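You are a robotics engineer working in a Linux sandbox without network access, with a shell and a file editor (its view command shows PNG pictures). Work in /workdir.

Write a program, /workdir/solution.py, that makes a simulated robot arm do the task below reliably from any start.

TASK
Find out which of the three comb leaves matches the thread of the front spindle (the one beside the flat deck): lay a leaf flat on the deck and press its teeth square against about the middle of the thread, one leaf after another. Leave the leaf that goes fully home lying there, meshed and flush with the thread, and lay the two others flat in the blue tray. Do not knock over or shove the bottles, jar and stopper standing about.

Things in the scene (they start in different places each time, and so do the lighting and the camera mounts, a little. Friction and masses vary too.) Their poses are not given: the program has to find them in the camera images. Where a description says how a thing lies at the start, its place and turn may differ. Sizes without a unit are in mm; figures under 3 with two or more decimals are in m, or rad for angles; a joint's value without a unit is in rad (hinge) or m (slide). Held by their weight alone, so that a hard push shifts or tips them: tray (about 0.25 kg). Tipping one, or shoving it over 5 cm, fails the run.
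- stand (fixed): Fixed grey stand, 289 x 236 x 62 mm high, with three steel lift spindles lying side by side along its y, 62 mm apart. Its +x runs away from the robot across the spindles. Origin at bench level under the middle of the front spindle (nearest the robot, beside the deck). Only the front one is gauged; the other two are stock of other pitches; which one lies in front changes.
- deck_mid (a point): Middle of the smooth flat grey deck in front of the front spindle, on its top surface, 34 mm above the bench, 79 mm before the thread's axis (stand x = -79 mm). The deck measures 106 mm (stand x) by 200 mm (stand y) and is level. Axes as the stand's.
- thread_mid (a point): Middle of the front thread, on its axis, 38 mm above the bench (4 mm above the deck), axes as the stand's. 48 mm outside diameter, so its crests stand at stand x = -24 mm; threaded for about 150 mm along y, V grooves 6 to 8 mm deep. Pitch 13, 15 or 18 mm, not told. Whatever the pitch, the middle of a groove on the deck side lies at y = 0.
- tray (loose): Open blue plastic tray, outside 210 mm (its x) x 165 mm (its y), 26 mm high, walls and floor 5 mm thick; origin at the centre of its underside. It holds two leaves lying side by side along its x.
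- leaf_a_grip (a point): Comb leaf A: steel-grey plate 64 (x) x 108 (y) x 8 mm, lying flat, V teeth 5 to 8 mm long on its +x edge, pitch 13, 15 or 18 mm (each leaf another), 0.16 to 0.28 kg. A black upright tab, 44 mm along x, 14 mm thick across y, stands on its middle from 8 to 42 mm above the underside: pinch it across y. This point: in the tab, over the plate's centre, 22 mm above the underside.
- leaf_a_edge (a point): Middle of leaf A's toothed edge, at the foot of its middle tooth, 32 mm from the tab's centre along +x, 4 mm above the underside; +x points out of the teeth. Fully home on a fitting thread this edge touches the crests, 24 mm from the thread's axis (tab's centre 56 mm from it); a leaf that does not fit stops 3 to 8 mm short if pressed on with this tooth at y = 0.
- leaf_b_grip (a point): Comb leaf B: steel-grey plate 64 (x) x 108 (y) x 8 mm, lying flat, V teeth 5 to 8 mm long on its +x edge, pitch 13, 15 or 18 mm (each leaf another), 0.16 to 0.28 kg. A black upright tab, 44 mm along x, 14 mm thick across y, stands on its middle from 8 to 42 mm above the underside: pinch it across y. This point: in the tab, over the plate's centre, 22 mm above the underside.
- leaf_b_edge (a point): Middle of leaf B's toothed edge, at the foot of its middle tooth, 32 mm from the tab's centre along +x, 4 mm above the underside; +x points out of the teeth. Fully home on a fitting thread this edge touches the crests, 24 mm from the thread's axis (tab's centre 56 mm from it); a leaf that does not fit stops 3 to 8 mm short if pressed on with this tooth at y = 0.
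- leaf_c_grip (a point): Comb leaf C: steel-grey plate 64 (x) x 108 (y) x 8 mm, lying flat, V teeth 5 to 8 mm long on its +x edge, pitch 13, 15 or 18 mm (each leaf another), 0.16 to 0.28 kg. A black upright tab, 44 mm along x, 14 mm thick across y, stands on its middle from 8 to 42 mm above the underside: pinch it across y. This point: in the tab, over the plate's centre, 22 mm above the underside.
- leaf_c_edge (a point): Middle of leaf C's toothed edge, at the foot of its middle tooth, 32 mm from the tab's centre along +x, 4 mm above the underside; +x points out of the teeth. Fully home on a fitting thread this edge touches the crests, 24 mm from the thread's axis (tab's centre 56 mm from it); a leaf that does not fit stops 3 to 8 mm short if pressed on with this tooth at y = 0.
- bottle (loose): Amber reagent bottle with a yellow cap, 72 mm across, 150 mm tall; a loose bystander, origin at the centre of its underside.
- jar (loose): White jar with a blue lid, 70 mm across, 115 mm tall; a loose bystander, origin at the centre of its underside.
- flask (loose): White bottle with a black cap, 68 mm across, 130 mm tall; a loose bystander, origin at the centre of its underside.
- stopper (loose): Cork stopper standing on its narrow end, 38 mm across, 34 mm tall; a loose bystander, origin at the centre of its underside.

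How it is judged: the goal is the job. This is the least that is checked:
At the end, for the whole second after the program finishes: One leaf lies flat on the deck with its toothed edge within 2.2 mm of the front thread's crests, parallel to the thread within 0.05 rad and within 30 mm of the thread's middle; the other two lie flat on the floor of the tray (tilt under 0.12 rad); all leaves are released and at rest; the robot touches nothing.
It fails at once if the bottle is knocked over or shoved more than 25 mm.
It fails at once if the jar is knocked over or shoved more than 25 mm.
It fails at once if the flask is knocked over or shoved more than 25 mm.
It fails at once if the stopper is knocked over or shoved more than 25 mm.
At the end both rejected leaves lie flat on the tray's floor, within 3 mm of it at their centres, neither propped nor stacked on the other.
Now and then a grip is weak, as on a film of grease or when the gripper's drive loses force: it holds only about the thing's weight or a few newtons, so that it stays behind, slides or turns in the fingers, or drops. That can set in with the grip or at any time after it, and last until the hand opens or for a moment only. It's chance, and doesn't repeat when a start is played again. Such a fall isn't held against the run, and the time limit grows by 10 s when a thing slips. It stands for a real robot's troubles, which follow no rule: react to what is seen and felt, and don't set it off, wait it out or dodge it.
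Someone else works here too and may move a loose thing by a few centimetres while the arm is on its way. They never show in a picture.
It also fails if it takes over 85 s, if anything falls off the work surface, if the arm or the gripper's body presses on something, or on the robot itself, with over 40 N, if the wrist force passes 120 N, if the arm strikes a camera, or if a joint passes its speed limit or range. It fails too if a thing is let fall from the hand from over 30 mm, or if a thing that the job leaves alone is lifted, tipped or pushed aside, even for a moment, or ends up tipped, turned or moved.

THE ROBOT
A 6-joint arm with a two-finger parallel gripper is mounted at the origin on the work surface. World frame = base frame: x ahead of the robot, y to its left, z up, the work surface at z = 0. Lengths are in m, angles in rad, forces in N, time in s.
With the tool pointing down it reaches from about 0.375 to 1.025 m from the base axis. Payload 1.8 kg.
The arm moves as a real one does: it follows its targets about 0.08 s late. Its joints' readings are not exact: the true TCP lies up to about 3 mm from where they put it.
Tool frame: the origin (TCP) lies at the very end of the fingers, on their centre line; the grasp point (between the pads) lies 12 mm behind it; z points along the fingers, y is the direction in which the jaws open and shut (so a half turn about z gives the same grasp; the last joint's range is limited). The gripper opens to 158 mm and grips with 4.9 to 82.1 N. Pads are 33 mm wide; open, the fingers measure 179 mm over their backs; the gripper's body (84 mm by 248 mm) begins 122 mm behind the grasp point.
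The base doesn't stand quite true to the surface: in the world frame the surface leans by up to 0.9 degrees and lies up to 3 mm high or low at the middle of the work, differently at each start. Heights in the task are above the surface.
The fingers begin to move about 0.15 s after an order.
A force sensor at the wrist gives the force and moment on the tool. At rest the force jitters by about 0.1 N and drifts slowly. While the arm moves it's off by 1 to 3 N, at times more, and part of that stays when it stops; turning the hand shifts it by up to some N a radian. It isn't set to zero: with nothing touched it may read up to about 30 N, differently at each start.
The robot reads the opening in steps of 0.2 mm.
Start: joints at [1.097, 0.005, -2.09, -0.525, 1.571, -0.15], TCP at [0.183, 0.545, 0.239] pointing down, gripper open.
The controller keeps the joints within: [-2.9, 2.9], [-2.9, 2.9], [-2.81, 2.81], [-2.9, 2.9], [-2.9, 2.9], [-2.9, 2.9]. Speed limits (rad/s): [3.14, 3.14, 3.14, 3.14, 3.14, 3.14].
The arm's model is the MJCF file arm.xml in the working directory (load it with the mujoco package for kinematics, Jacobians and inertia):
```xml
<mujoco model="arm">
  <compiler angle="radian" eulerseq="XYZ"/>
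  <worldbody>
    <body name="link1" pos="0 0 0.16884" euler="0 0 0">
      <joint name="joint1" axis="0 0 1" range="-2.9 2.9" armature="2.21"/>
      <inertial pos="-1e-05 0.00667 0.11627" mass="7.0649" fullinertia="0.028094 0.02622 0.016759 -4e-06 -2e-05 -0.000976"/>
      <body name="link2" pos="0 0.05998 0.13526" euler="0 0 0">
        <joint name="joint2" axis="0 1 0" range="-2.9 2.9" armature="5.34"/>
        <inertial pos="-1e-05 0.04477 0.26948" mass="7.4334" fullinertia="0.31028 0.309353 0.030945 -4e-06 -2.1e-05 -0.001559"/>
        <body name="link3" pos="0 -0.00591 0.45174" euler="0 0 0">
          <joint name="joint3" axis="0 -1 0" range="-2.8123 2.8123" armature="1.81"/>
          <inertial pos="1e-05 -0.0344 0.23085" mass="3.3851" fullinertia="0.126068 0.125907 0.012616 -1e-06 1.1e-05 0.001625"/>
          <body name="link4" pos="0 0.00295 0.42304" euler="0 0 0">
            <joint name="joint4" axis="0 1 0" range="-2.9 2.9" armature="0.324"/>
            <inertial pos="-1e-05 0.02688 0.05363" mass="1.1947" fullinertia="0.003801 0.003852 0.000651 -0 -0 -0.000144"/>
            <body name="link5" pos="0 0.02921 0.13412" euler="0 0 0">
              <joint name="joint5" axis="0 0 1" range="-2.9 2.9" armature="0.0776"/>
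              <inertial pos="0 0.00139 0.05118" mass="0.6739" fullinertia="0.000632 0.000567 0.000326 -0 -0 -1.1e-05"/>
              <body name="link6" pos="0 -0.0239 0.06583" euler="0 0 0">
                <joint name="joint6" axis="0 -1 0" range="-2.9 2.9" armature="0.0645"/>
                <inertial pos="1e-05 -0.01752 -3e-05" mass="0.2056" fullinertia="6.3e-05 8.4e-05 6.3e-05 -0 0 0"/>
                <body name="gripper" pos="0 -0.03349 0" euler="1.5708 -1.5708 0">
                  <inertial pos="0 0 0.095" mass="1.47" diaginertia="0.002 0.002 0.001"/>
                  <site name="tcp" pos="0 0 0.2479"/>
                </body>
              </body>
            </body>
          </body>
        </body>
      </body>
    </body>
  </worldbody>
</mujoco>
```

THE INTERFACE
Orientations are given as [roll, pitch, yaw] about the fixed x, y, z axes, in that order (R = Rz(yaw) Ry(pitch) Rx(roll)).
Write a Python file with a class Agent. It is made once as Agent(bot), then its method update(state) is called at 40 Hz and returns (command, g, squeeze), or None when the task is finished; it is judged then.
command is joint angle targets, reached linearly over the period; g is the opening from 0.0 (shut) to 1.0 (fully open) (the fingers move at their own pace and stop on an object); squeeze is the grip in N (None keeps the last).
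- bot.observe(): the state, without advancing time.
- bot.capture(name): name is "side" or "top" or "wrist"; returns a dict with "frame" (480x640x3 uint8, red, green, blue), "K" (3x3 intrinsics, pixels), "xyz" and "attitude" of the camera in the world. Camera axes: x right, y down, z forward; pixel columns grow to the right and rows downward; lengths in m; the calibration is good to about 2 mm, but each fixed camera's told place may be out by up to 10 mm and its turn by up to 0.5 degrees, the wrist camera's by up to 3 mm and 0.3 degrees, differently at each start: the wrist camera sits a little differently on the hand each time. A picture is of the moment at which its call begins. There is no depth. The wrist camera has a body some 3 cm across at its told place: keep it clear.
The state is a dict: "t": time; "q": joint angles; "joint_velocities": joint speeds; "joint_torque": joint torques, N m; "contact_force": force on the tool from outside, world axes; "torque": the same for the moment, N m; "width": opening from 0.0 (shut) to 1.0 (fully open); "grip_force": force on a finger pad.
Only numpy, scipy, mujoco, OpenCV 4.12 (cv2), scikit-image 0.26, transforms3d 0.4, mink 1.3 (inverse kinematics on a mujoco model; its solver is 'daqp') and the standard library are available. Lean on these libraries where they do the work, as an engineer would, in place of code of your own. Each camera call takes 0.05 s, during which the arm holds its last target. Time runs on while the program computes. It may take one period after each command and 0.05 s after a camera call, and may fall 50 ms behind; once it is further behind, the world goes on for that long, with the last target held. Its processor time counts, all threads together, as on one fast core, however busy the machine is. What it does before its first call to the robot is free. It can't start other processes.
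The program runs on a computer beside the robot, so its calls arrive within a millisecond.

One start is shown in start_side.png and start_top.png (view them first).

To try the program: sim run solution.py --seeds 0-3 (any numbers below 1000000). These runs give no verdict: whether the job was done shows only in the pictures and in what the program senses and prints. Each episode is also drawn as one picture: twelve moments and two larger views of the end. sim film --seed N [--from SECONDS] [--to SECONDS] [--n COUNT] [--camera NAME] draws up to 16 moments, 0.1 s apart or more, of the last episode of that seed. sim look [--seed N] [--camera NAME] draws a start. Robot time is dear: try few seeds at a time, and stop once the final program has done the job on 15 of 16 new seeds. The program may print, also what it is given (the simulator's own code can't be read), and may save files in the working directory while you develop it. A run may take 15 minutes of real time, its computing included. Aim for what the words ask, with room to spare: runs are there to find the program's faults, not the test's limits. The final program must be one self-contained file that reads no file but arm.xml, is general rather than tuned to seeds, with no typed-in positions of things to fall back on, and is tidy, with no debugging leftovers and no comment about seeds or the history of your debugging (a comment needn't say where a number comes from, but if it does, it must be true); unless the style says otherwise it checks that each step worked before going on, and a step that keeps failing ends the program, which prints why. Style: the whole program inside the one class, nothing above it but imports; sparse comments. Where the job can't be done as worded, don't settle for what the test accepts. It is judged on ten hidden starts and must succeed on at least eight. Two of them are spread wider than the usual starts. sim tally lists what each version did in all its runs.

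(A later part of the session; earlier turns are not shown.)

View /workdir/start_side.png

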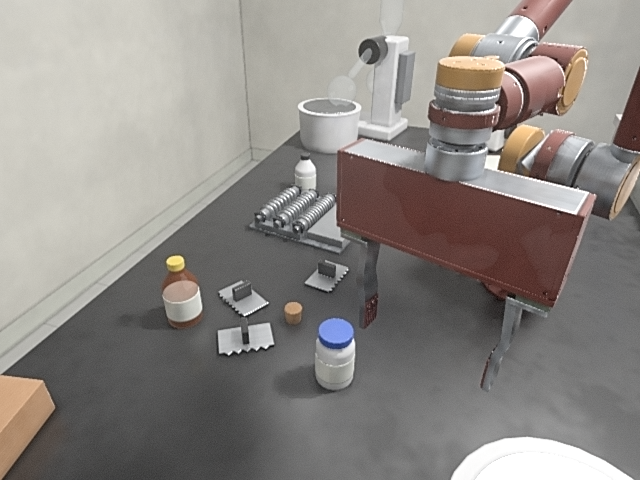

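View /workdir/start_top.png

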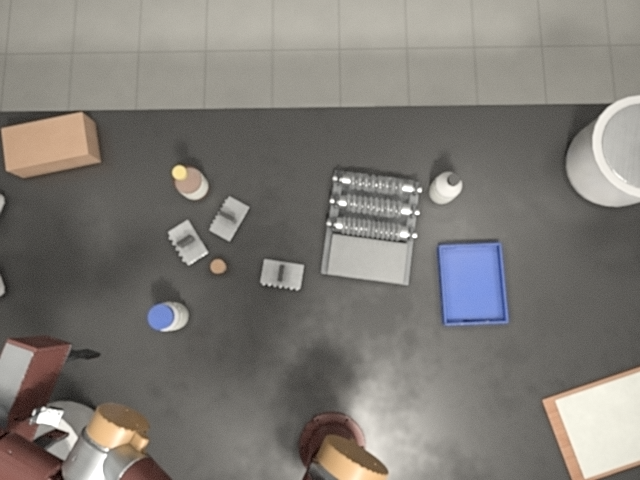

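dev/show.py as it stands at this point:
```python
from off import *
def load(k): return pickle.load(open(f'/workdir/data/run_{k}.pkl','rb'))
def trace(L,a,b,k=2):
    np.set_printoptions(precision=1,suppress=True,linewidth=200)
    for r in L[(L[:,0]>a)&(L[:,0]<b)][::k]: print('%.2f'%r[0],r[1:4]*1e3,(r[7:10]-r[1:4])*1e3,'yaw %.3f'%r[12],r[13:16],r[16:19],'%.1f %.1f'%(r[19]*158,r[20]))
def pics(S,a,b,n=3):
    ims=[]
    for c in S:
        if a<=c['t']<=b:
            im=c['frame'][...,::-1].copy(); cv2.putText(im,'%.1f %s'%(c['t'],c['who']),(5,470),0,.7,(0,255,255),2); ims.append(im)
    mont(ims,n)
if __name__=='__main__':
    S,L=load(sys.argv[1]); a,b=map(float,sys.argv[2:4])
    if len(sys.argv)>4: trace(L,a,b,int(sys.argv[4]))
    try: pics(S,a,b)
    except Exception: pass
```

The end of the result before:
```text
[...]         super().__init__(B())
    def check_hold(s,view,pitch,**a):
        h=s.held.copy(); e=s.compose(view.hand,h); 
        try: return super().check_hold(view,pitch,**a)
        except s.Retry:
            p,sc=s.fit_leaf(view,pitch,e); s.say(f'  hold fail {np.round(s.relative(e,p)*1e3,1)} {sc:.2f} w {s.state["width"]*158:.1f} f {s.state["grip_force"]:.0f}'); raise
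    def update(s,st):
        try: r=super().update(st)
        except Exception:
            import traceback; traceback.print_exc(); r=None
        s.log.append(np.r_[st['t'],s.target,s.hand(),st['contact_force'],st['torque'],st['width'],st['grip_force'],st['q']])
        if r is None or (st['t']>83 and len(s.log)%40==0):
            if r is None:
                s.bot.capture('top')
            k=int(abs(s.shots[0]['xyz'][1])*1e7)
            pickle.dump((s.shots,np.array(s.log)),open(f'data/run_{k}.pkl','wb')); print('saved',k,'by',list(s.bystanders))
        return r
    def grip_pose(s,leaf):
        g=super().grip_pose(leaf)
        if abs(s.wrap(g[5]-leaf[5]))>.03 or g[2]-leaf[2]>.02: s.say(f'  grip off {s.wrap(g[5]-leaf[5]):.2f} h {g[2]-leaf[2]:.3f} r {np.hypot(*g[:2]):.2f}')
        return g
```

```bash
cd /workdir && sed -n 277,540p solution.py
```

```bash
cd /workdir && cat > dev/t11.py <<'E'
from show import *
import glob
for k in sys.argv[1:] or [f[9:-4] for f in sorted(glob.glob('data/run_*.pkl'))]:
    S,L=load(k); ref=None; print(k)
    for i,c in enumerate(S[:-1]):
        if c['who'] in('inspect_stand','gauge','mesh'):
            A=Agent(Bot(c))
            st=S[i+1]['stand']
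            if c['who']=='inspect_stand': ref=st
            print('  %.1f %-14s'%(c['t'],c['who']),np.round(A.relative(ref,st)[[0,1,2,5]]*1e3,1), np.round(A.relative(st,A.hand())[:3]*1e3,1))
E
cd /workdir; PYTHONPATH=dev python dev/t11.py 35562 104111 172307 59855 540737
```

```text
    def mesh(self, pitch, when):
        """Gap to the crests and turn of the leaf on the deck, both from one picture."""
        view = self.look()
        self.locate_stand(view)
        guess = self.leaves[pitch] if self.held is None else self.compose(self.hand(), self.held)
        pose, score = self.fit_at_thread(view, pitch, guess)
        x, y, _, _, _, turn = self.relative(self.stand, pose)
        gap = self.HOME_X - x
        if score < self.FAINT or gap < -0.002:
            raise self.Retry("cannot make it out on the deck")
        self.leaves[pitch] = pose
        self.say(f"{pitch} mm leaf {when}: {gap * 1e3:.1f} mm short, {y * 1e3:.1f} mm along, {turn:.3f} rad")
        return gap, turn

    def leave_home(self, pitch):
        yield from self.release()
        yield from self.move(self.target + [0, 0, 0.035, 0, 0, 0])
        yield from self.settle()
        gap, turn = self.mesh(pitch, "let go")
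        if gap > self.HOME_GAP or abs(turn) > 0.025:
            raise self.Retry("it did not stay home")
        self.match = pitch
        yield from self.rise()

    def stow(self, pitch):
        slot, slack = self.SLOTS[self.stowed]

        def over(height):
            return self.hand_for(self.compose(self.tray, [slot, 0, self.FLOOR_Z + height, 0, 0, 0]))

        for height in (0.075, 0.035):
            for _ in range(3):
                yield from self.travel(over(height))
                yield from self.settle()
                view = self.look()
                self.check_hold(view, pitch)
                self.locate_tray(view)
                if np.linalg.norm(over(height)[:2] - self.target[:2]) < 0.008:
                    break
            else:
                raise self.Retry("cannot line up with the tray")
        yield from self.move(over(0.008), speed=0.1, guard=6.0)
        yield from self.touch_down(0.022)
        self.leaves[pitch] = self.compose(self.hand(), self.held)
        yield from self.release()
        yield from self.rise()
        yield from self.settle(0.15)
        view = self.look()
        self.locate_tray(view)
        pose = self.spot_leaf(view, pitch, self.leaves[pitch])
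        if pose is None:
            raise self.Retry("not seen in the tray")
        self.leaves[pitch] = pose
        x, y, z, roll, tilt, turn = self.relative(self.tray, pose)
        self.say(f"{pitch} mm leaf in the tray at {x * 1e3:.0f}, {y * 1e3:.0f}, {z * 1e3:.0f} mm, {turn:.2f} rad")
        if abs(x - slot) > slack or abs(y) > 0.018 or z > 0.014 or max(abs(roll), abs(tilt), abs(turn)) > 0.08:
            raise self.Retry("not flat in its place in the tray")
        self.stowed += 1

    # The gripper

    def gripping(self):
        return 0.010 < self.state["width"] * self.STROKE < 0.018

    def firm(self):
        return self.gripping() and self.state["grip_force"] > 0.85 * self.SQUEEZE

    def close(self):
        self.opening = 0.0
        for _ in range(int(1.0 / self.DT)):
            yield
            if self.firm():
                yield from self.pause(0.1)
                return
        raise self.Retry("no firm grip on its tab")

    def release(self):
        self.held = None
        self.opening = self.AJAR
        for _ in range(int(1.0 / self.DT)):
            yield
            if self.state["width"] * self.STROKE > 0.8 * self.AJAR:
                return
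        raise self.Failure("the jaws do not open")

    def check_hold(self, view, pitch, pixels=5):
        """Checks that the leaf still sits in the hand as it did; returns how it is seen to sit."""
        expected = self.compose(view.hand, self.held)
        pose, score = self.fit_leaf(view, pitch, expected, (pixels, 3, 2, 2))
        shift = np.linalg.norm(self.project(view, pose, np.zeros(3)) - self.project(view, expected, np.zeros(3)))
        if not self.gripping() or score < self.FAINT or shift > pixels or abs(pose[2] - expected[2]) > 0.007:
            raise self.Retry("it slipped in the fingers")
        return self.relative(view.hand, pose) * [1, 1, 1, 0, 0, 1]

    def hand_for(self, leaf):
        return self.pose(self.matrix(leaf) @ np.linalg.inv(self.matrix(self.held)))

    # Motion

    def hand(self):
        self.config.update(self.state["q"])
        pose = self.pose(self.config.get_transform_frame_to_world("tcp", "site").as_matrix() @ self.FLIP)
        return self.unwind(pose)

    def shoulder(self, pose):
        """The hand's yaw with the last joint at zero; the arm's plane passes beside the base axis."""
        return np.arctan2(pose[1], pose[0]) - np.arcsin(self.offset / np.hypot(pose[0], pose[1]))

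    def unwind(self, pose):
        ahead = self.shoulder(pose)
        return np.r_[pose[:5], ahead + self.wrap(pose[5] - ahead)]

    def command(self, pose):
        self.step, self.target = pose - self.target, pose
        self.reach_task.set_target(mink.SE3.from_matrix(self.matrix(pose) @ self.FLIP))
        self.config.update(self.q)
        for _ in range(2):
            step = mink.solve_ik(self.config, [self.reach_task], 1.0, "daqp", 1e-6, limits=[self.joint_limit])
            self.config.integrate_inplace(step, 1.0)
        self.q = self.q + np.clip(self.config.q - self.q, -2.7 * self.DT, 2.7 * self.DT)

    def arc(self, goal, bulge, u):
        """Poses at fractions u of the way to the goal, swinging about the base."""
        start, u = self.target, np.asarray(u)[:, None]
        ends = np.array([[np.hypot(p[0], p[1]), np.arctan2(p[1], p[0]), *p[2:]] for p in (start, goal)])
        path = ends[0] + u * (ends[1] - ends[0])
        radius = path[:, 0] + 4 * bulge * (u * (1 - u))[:, 0]
        return np.c_[radius * np.cos(path[:, 1]), radius * np.sin(path[:, 1]), path[:, 2:]]

    def move(self, goal, speed=0.4, bulge=0.0, guard=None, wary=False):
        goal = self.unwind(np.asarray(goal, float))
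        way = self.arc(goal, bulge, np.linspace(0, 1, 9))
        length = np.linalg.norm(np.diff(way[:, :3], axis=0), axis=1).sum()
        turn = abs(goal[5] - self.shoulder(goal) - way[0, 5] + self.shoulder(way[0]))
        turn += 2 * np.abs(goal[3:5] - way[0, 3:5]).sum()
        seconds = max(1.875 * length / speed, 1.25 * length ** (1 / 3), 1.875 * turn / 2.6, 0.8 * turn ** 0.5, 0.05)
        count = int(np.ceil(seconds / self.DT))
        rest = np.array(self.state["contact_force"])
        u = np.arange(1, count + 1) / count
        for pose in self.arc(goal, bulge, u ** 3 * (10 - 15 * u + 6 * u ** 2)):
            self.command(pose)
            yield
            if self.held is not None and not (self.firm() if wary else self.gripping()):
                yield from self.brake()
                raise self.Retry("the grip went weak" if self.gripping() else "it fell from the fingers")
            if guard and self.state["contact_force"][2] - rest[2] > guard:
                self.command(self.hand())
                yield from self.pause(0.15)
                return

    def brake(self):
        step = self.step
        for share in np.linspace(0.85, 0, 7):
            self.command(self.target + share * step)
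            yield

    def rise(self, wary=False):
        height = self.TRAVEL_Z if self.held is None else self.TRAVEL_Z - self.GRIP_Z - self.held[2]
        if self.target[2] < height - 0.005:
            yield from self.move([*self.target[:2], height, 0, 0, self.target[5]], wary=wary)

    def travel(self, goal):
        """Goes low round the tall bystanders, off the low things if it can; else over the top."""
        goal = self.unwind(np.asarray(goal, float))
        speed = 0.8 if self.held is None else 0.5
        low = [(*pose[:2], 0.05) for pose in self.leaves.values() if self.apart(pose, (self.target, goal))]
        low += [(*self.compose(self.stand, [x, y, 0, 0, 0, 0])[:2], 0.04)
                for x in (0.02, 0.1) for y in (-0.09, 0, 0.09)]
        low += [spot for name, spot in self.bystanders.items() if name == "stopper"]
        tall = [spot for name, spot in self.bystanders.items() if name != "stopper"]
        known = len(tall) == 3
        if self.match is not None:
            tall.append((*self.leaves[self.match][:2], 0.025))
        options = []
        for bulge in (0.0, -0.04, 0.04, -0.08, 0.08, -0.12):
            way = self.arc(goal, bulge, np.linspace(0, 1, 25))
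            if bulge and np.hypot(way[:, 0], way[:, 1]).min() < 0.39:
                continue
            room = self.clearance(way, tall) if known else np.zeros(len(way))
            room[way[:, 2] > self.HIGH_Z - 0.01] = 1.0
            if room.min() > max(0.01, min(0.04, room[0] - 0.003, room[-1] - 0.003)):
                over = (self.clearance(way, low) < 0.01).mean() if self.held is not None else 0.0
                options.append((abs(bulge) + 0.5 * over, bulge))
        if np.linalg.norm(goal[:2] - self.target[:2]) < 0.015 and abs(goal[5] - self.target[5]) < 0.2:
            yield from self.move(goal)
        elif options:
            yield from self.move(goal, speed, min(options)[1])
        else:
            for pose in (self.target, goal):
                yield from self.move([*pose[:2], max(pose[2], self.HIGH_Z), 0, 0, pose[5]], speed)
            yield from self.move(goal)

    @staticmethod
    def clearance(way, discs):
        """For each pose, the distance from a leaf under the hand to the nearest (x, y, radius) disc."""
        discs = np.array(discs)
        apart = ((discs[:, 0] + 1j * discs[:, 1]) - (way[:, :1] + 1j * way[:, 1:2])) * np.exp(-1j * way[:, 5:])
        outside = np.hypot(np.maximum(abs(apart.real) - 0.04, 0), np.maximum(abs(apart.imag) - 0.054, 0))
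        return (outside - discs[:, 2]).min(axis=1)

    def touch_down(self, depth, speed=0.015):
        """Lowers the leaf until something bears it; returns the force read in free air, or None."""
        readings = []
        for _ in range(5):
            yield
            readings.append(self.state["contact_force"])
        rest = np.mean(readings, axis=0)
        for _ in range(int(depth / speed / self.DT)):
            self.command(self.target - [0, 0, speed * self.DT, 0, 0, 0])
            yield
            if not self.gripping():
                break
            if self.state["contact_force"][2] - rest[2] > 3.0:
                self.seat = np.r_[self.target[:2], self.hand()[2], self.target[3:]]
                self.command(self.seat)
                return rest
        return None

    def pause(self, seconds):
        for _ in range(round(seconds / self.DT)):
            yield

    def settle(self, seconds=0.25):
        yield from self.pause(seconds)
        for _ in range(12):
            if np.abs(self.state["joint_velocities"]).max() < 0.03:
                return
            yield

    # Finding things

    def survey(self):
        """Finds everything roughly from above; returns spots from which to look for the leaves."""
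        view = self.look("top")
        red, green, blue = cv2.split(view.frame.astype(np.float32))
        self.hide(view, np.zeros(6), (-0.12, 0.12), (-0.12, 0.12), (0, 0.3))

        def seek(image, outline, turns=(0.0,), cell=0.003, count=1):
            return self.search(view, image, outline, np.array([0.56, 0, 0, 0, 0, 0]), (0.44, 0.68), turns, cell, count)

        self.tray, score = seek(blue - red, self.tray_rim, np.arange(-20, 20) * np.pi / 40, 0.007)[0]
        if score < 0.4:
            raise self.Failure("the tray is not in sight")
        self.hide(view, self.tray, (-0.11, 0.11), (-0.088, 0.088), (0, 0.026))
        self.stand, score = seek(view.grey, self.stand_shape, np.arange(-16, 17) * 0.05, 0.006)[0]
        if score < 0.3:
            raise self.Failure("the stand is not in sight")
        self.hide(view, self.stand, (-0.135, 0.16), (-0.122, 0.122), (0, 0.05))
        leaves = [pose for pose, _ in seek(view.grey, self.plate, np.arange(24) * np.pi / 24, 0.004, 3)]
        for pose in leaves:
            self.hide(view, pose, (-0.037, 0.037), (-0.056, 0.056), (0, 0.008))
        # Name, radius, height, and the discs to know it by: (channel, radius, height).
        for name, radius, height, marks in (
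                ("bottle", 0.036, 0.15, [(2 * green - red - blue, 0.017, 0.15)]),
                ("jar", 0.035, 0.115, [(blue - red, 0.031, 0.115)]),
                ("stopper", 0.019, 0.034, [(red - blue, 0.019, 0.034)]),
                ("flask", 0.042, 0.13, [(view.grey, 0.034, 0.06), (-view.grey, 0.015, 0.13)])):
            pose, score = self.best(seek(image, self.circle(*disc))[0] for image, *disc in marks)
            if score > 0.4:
                self.bystanders[name] = np.array([*pose[:2], radius])
                self.hide(view, pose, (-radius, radius), (-radius, radius), (0, height))
        return [np.mean(leaves, axis=0)[:2], *(pose[:2] for pose in leaves)]

    def find_leaves(self, view, wanted, spot, reach, count, least=FAIR):
```

```text
Traceback (most recent call last):
  File "/workdir/dev/t11.py", line 1, in <module>
    from show import *
  File "/workdir/dev/show.py", line 1, in <module>
    from off import *
  File "/workdir/dev/off.py", line 1, in <module>
    import sys,pickle,time,numpy as np,cv2
ModuleNotFoundError: No module named 'cv2'
```

```bash
cd /workdir; python dev/t11.py 35562 104111 172307 59855 540737
```

```text
35562
  2.8 inspect_stand  [-0. -0.  0.  0.] [-103.5   -5.2  146.2]
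  8.3 gauge          [ 1.6  0.2 -0.7  2. ] [-75.1  -0.5  96.9]
  9.2 gauge          [ 2.1  0.2 -0.7  0.8] [-71.7  -1.7  54.5]
  11.7 mesh           [ 2.7  0.1 -0.8  0.2] [-65.   -1.2  49.5]
  24.9 gauge          [ 1.6  0.2 -0.6  1.9] [-72.9  -0.7  95.4]
  25.8 gauge          [ 2.   0.2 -0.8  1.6] [-72.8  -0.8  53.6]
  28.6 mesh           [ 2.8  0.2 -0.9  0.9] [-64.1  -1.4  47.7]
  42.3 gauge          [ 1.9  0.2 -0.7  1.2] [-69.7  -0.5  97.8]
  43.2 gauge          [ 2.1  0.2 -0.7  0.9] [-70.2  -1.1  57. ]
  46.5 mesh           [ 2.4  0.8 -0.9  9.4] [-57.2  -0.9  49.7]
  51.0 gauge          [ 1.8  0.2 -0.8  1.4] [-70.9  -1.   98.3]
  51.9 gauge          [ 2.1  0.1 -0.9 -0.5] [-70.7  -1.2  58. ]
  54.9 mesh           [ 1.2  1.4 -0.7 17.7] [-57.4  -1.3  49. ]
  59.4 gauge          [ 1.7  0.3 -0.8  2. ] [-72.    0.3  98.6]
  60.2 gauge          [ 2.1  0.1 -0.9 -0.3] [-70.8  -1.5  57.9]
  63.4 mesh           [-0.4  0.5 -0.7  7.4] [-55.8  -1.1  49.3]
  64.4 mesh           [-0.9  0.2 -1.   1.6] [-51.3  -1.8  89.4]
104111
  3.1 inspect_stand  [ 0. -0.  0. -0.] [-116.1   -0.4  137.7]
  9.2 gauge          [ 0.2  0.1 -0.3  1.6] [-73.7   2.9  98.6]
  10.1 gauge          [ 0.1  0.  -0.4  0.8] [-71.4   1.1  57.1]
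  12.6 mesh           [ 0.1 -0.  -0.4  0.6] [-59.6   0.7  50.6]
  28.7 gauge          [ 0.2  0.1 -0.3  1. ] [-72.    2.3  97.4]
  29.6 gauge          [ 0.1  0.  -0.4  1.4] [-71.7   1.   56.1]
  32.0 mesh           [ 0.1 -0.  -0.4  0.1] [-60.1   0.   48.9]
  43.7 gauge          [ 0.2  0.  -0.3  0.2] [-72.9   2.8  97.6]
  44.5 gauge          [ 0.2 -0.  -0.4  0.4] [-72.1   1.   55.2]
  47.3 mesh           [-0.1  0.  -0.3  1.2] [-55.7   2.3  48.1]
  48.3 mesh           [-0.1 -0.  -0.4  0.2] [-53.9   3.5  83.4]
172307
  3.0 inspect_stand  [ 0.  0.  0. -0.] [-100.4   -7.3  142. ]
  9.0 gauge          [ 0.2  0.2 -0.5  4. ] [-72.6   2.9 108.1]
  9.9 gauge          [-0.4 -0.3 -0.6 -1.6] [-71.3   1.1  64.7]
  12.4 mesh           [-0.5 -0.2 -0.8 -0. ] [-59.    0.5  58.4]
  27.4 gauge          [-0.1 -0.1 -0.4 -1.1] [-71.8   1.3 100. ]
  28.2 gauge          [-0.2 -0.2 -0.7  0.1] [-71.6   1.6  57.2]
  30.7 mesh           [-0.5 -0.3 -0.8 -0.9] [-59.6   1.2  51.3]
  42.3 gauge          [-0.1 -0.2 -0.4 -1.6] [-72.7   1.4  97.4]
  43.1 gauge          [-0.5 -0.2 -0.7 -0.4] [-71.1   0.9  55.5]
  45.9 mesh           [-0.6 -0.3 -0.8 -0.7] [-54.6   3.5  49.9]
  46.9 mesh           [-0.5 -0.1 -0.8 -0.1] [-52.5   4.9  85.2]
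59855
  3.4 inspect_stand  [ 0.  0.  0. -0.] [-104.1   -1.9  135.5]
  9.9 gauge          [ 0.   0.1 -0.6  2.3] [-72.    3.5  95. ]
  10.6 gauge          [-0.2 -0.  -0.8  2.3] [-71.1   0.7  60.5]
  13.1 mesh           [ 0.  -0.1 -1.1  1.5] [-58.8   0.4  54.7]
  26.3 gauge          [-0.1 -0.  -0.6  1.1] [-71.3   3.2  94.3]
  27.0 gauge          [-0.1 -0.1 -0.7  1.8] [-71.    0.8  61.7]
  29.5 mesh           [-0.1 -0.1 -1.   0.3] [-60.8   0.7  55.9]
  42.5 gauge          [-0.   0.1 -0.6  2.2] [-71.7   2.1  93.8]
  43.2 gauge          [-0.1  0.  -0.7  2.7] [-71.1   0.7  62.2]
  46.2 mesh           [-0.1 -0.1 -1.1  1. ] [-55.    0.7  55.5]
  47.6 mesh           [-0.3  0.  -0.4  1.9] [-53.3   1.   96.5]
540737
  3.1 inspect_stand  [ 0.  0.  0. -0.] [-97.4   6.3 143.3]
  7.9 gauge          [-0.1  0.1 -0.8 -0.5] [-71.5  -0.9 101.5]
  8.8 gauge          [-0.3 -0.2 -1.1 -1.3] [-70.5  -0.8  59.5]
  11.7 mesh           [-0.5 -0.2 -1.1 -2. ] [-58.2   1.3  53.3]
  24.5 gauge          [ 0.1 -0.1 -0.6 -1.6] [-73.    1.5  97.1]
  25.3 gauge          [-0.2 -0.1 -1.1 -1.1] [-71.4   0.   55.5]
  28.9 mesh           [-0.6 -0.3 -1.2 -2.1] [-61.6  -1.2  50. ]
  42.8 gauge          [-0.1  0.  -0.8 -0.8] [-70.9   0.1 100. ]
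  43.7 gauge          [-0.3 -0.  -1.1  0.4] [-69.9  -0.   57.9]
  46.8 mesh           [-0.6 -0.3 -1.1 -2.7] [-54.    1.9  52. ]
  47.8 mesh           [-0.3 -0.1 -0.9 -2.1] [-52.7   0.6  86.8]
```

```bash
cd /workdir; cat > dev/t12.py <<'E'
from show import *
S,L=load(sys.argv[1]); ims=[]
for i,c in enumerate(S[:-1]):
    if any(abs(c['t']-float(t))<.1 for t in sys.argv[2:]):
        A=Agent(Bot(c)); v=A.look(); A.held=c['held']; A.leaves=dict(c['leaves']); st=S[i+1]['stand']
        ims.append(draw(A,A.past_leaf(v),[(A.stand_edges,st)],1.5)[:540])
mont(ims,2)
E
python dev/t12.py 35562 2.8 42.3 43.2 46.5 63.4 64.4
```

View /workdir/m.png

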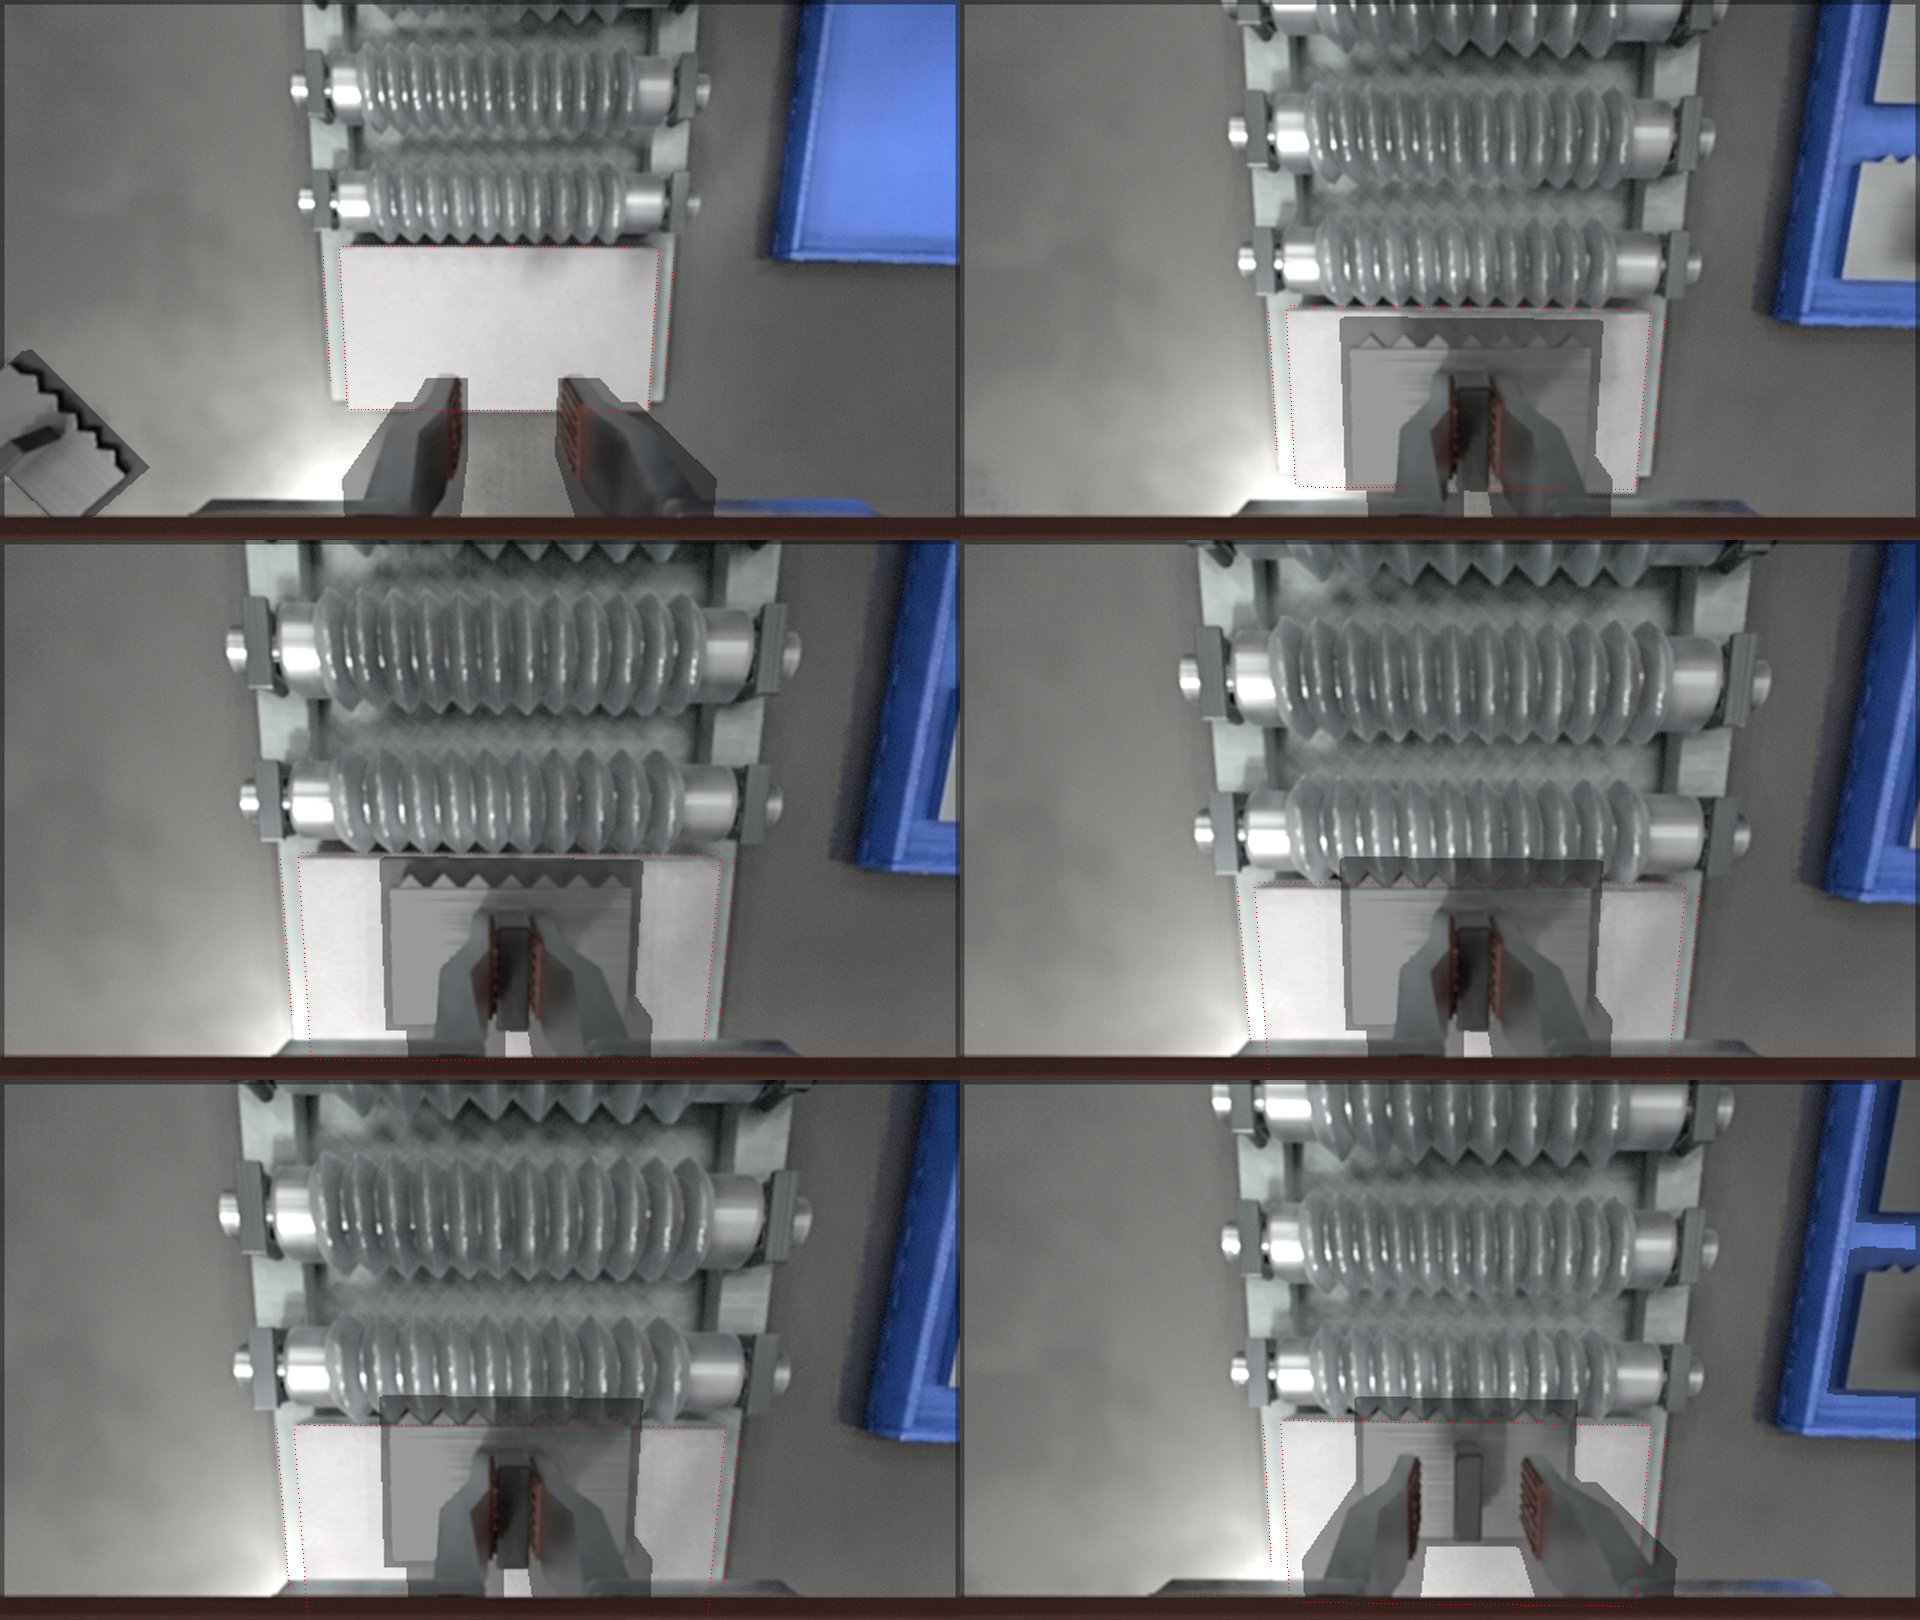

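```bash
cd /workdir; cat > dev/t13.py <<'E'
from show import *
import glob
ims=[]
for k in ['35562','104111','172307','59855','540737','424486']:
    S,L=load(k)
    idx=[i for i,c in enumerate(S) if c['who']=='inspect_stand'][-1:]+[i for i,c in enumerate(S) if c['who']=='gauge'][1:2]+[i for i,c in enumerate(S) if c['who']=='mesh'][-2:-1]
    for i in idx:
        c=S[i]; A=Agent(Bot(c)); v=A.look(); st=S[i+1]['stand']
        u=A.project(v,st,np.array([-0.026,0.078,0.034])).round().astype(int)
        im=draw(A,v,[(A.stand_edges,st)],6)
        ims.append(im[u[1]*6-130:u[1]*6+130,u[0]*6-300:u[0]*6+300])
mont(ims,3)
E
python dev/t13.py
```

View /workdir/m.png

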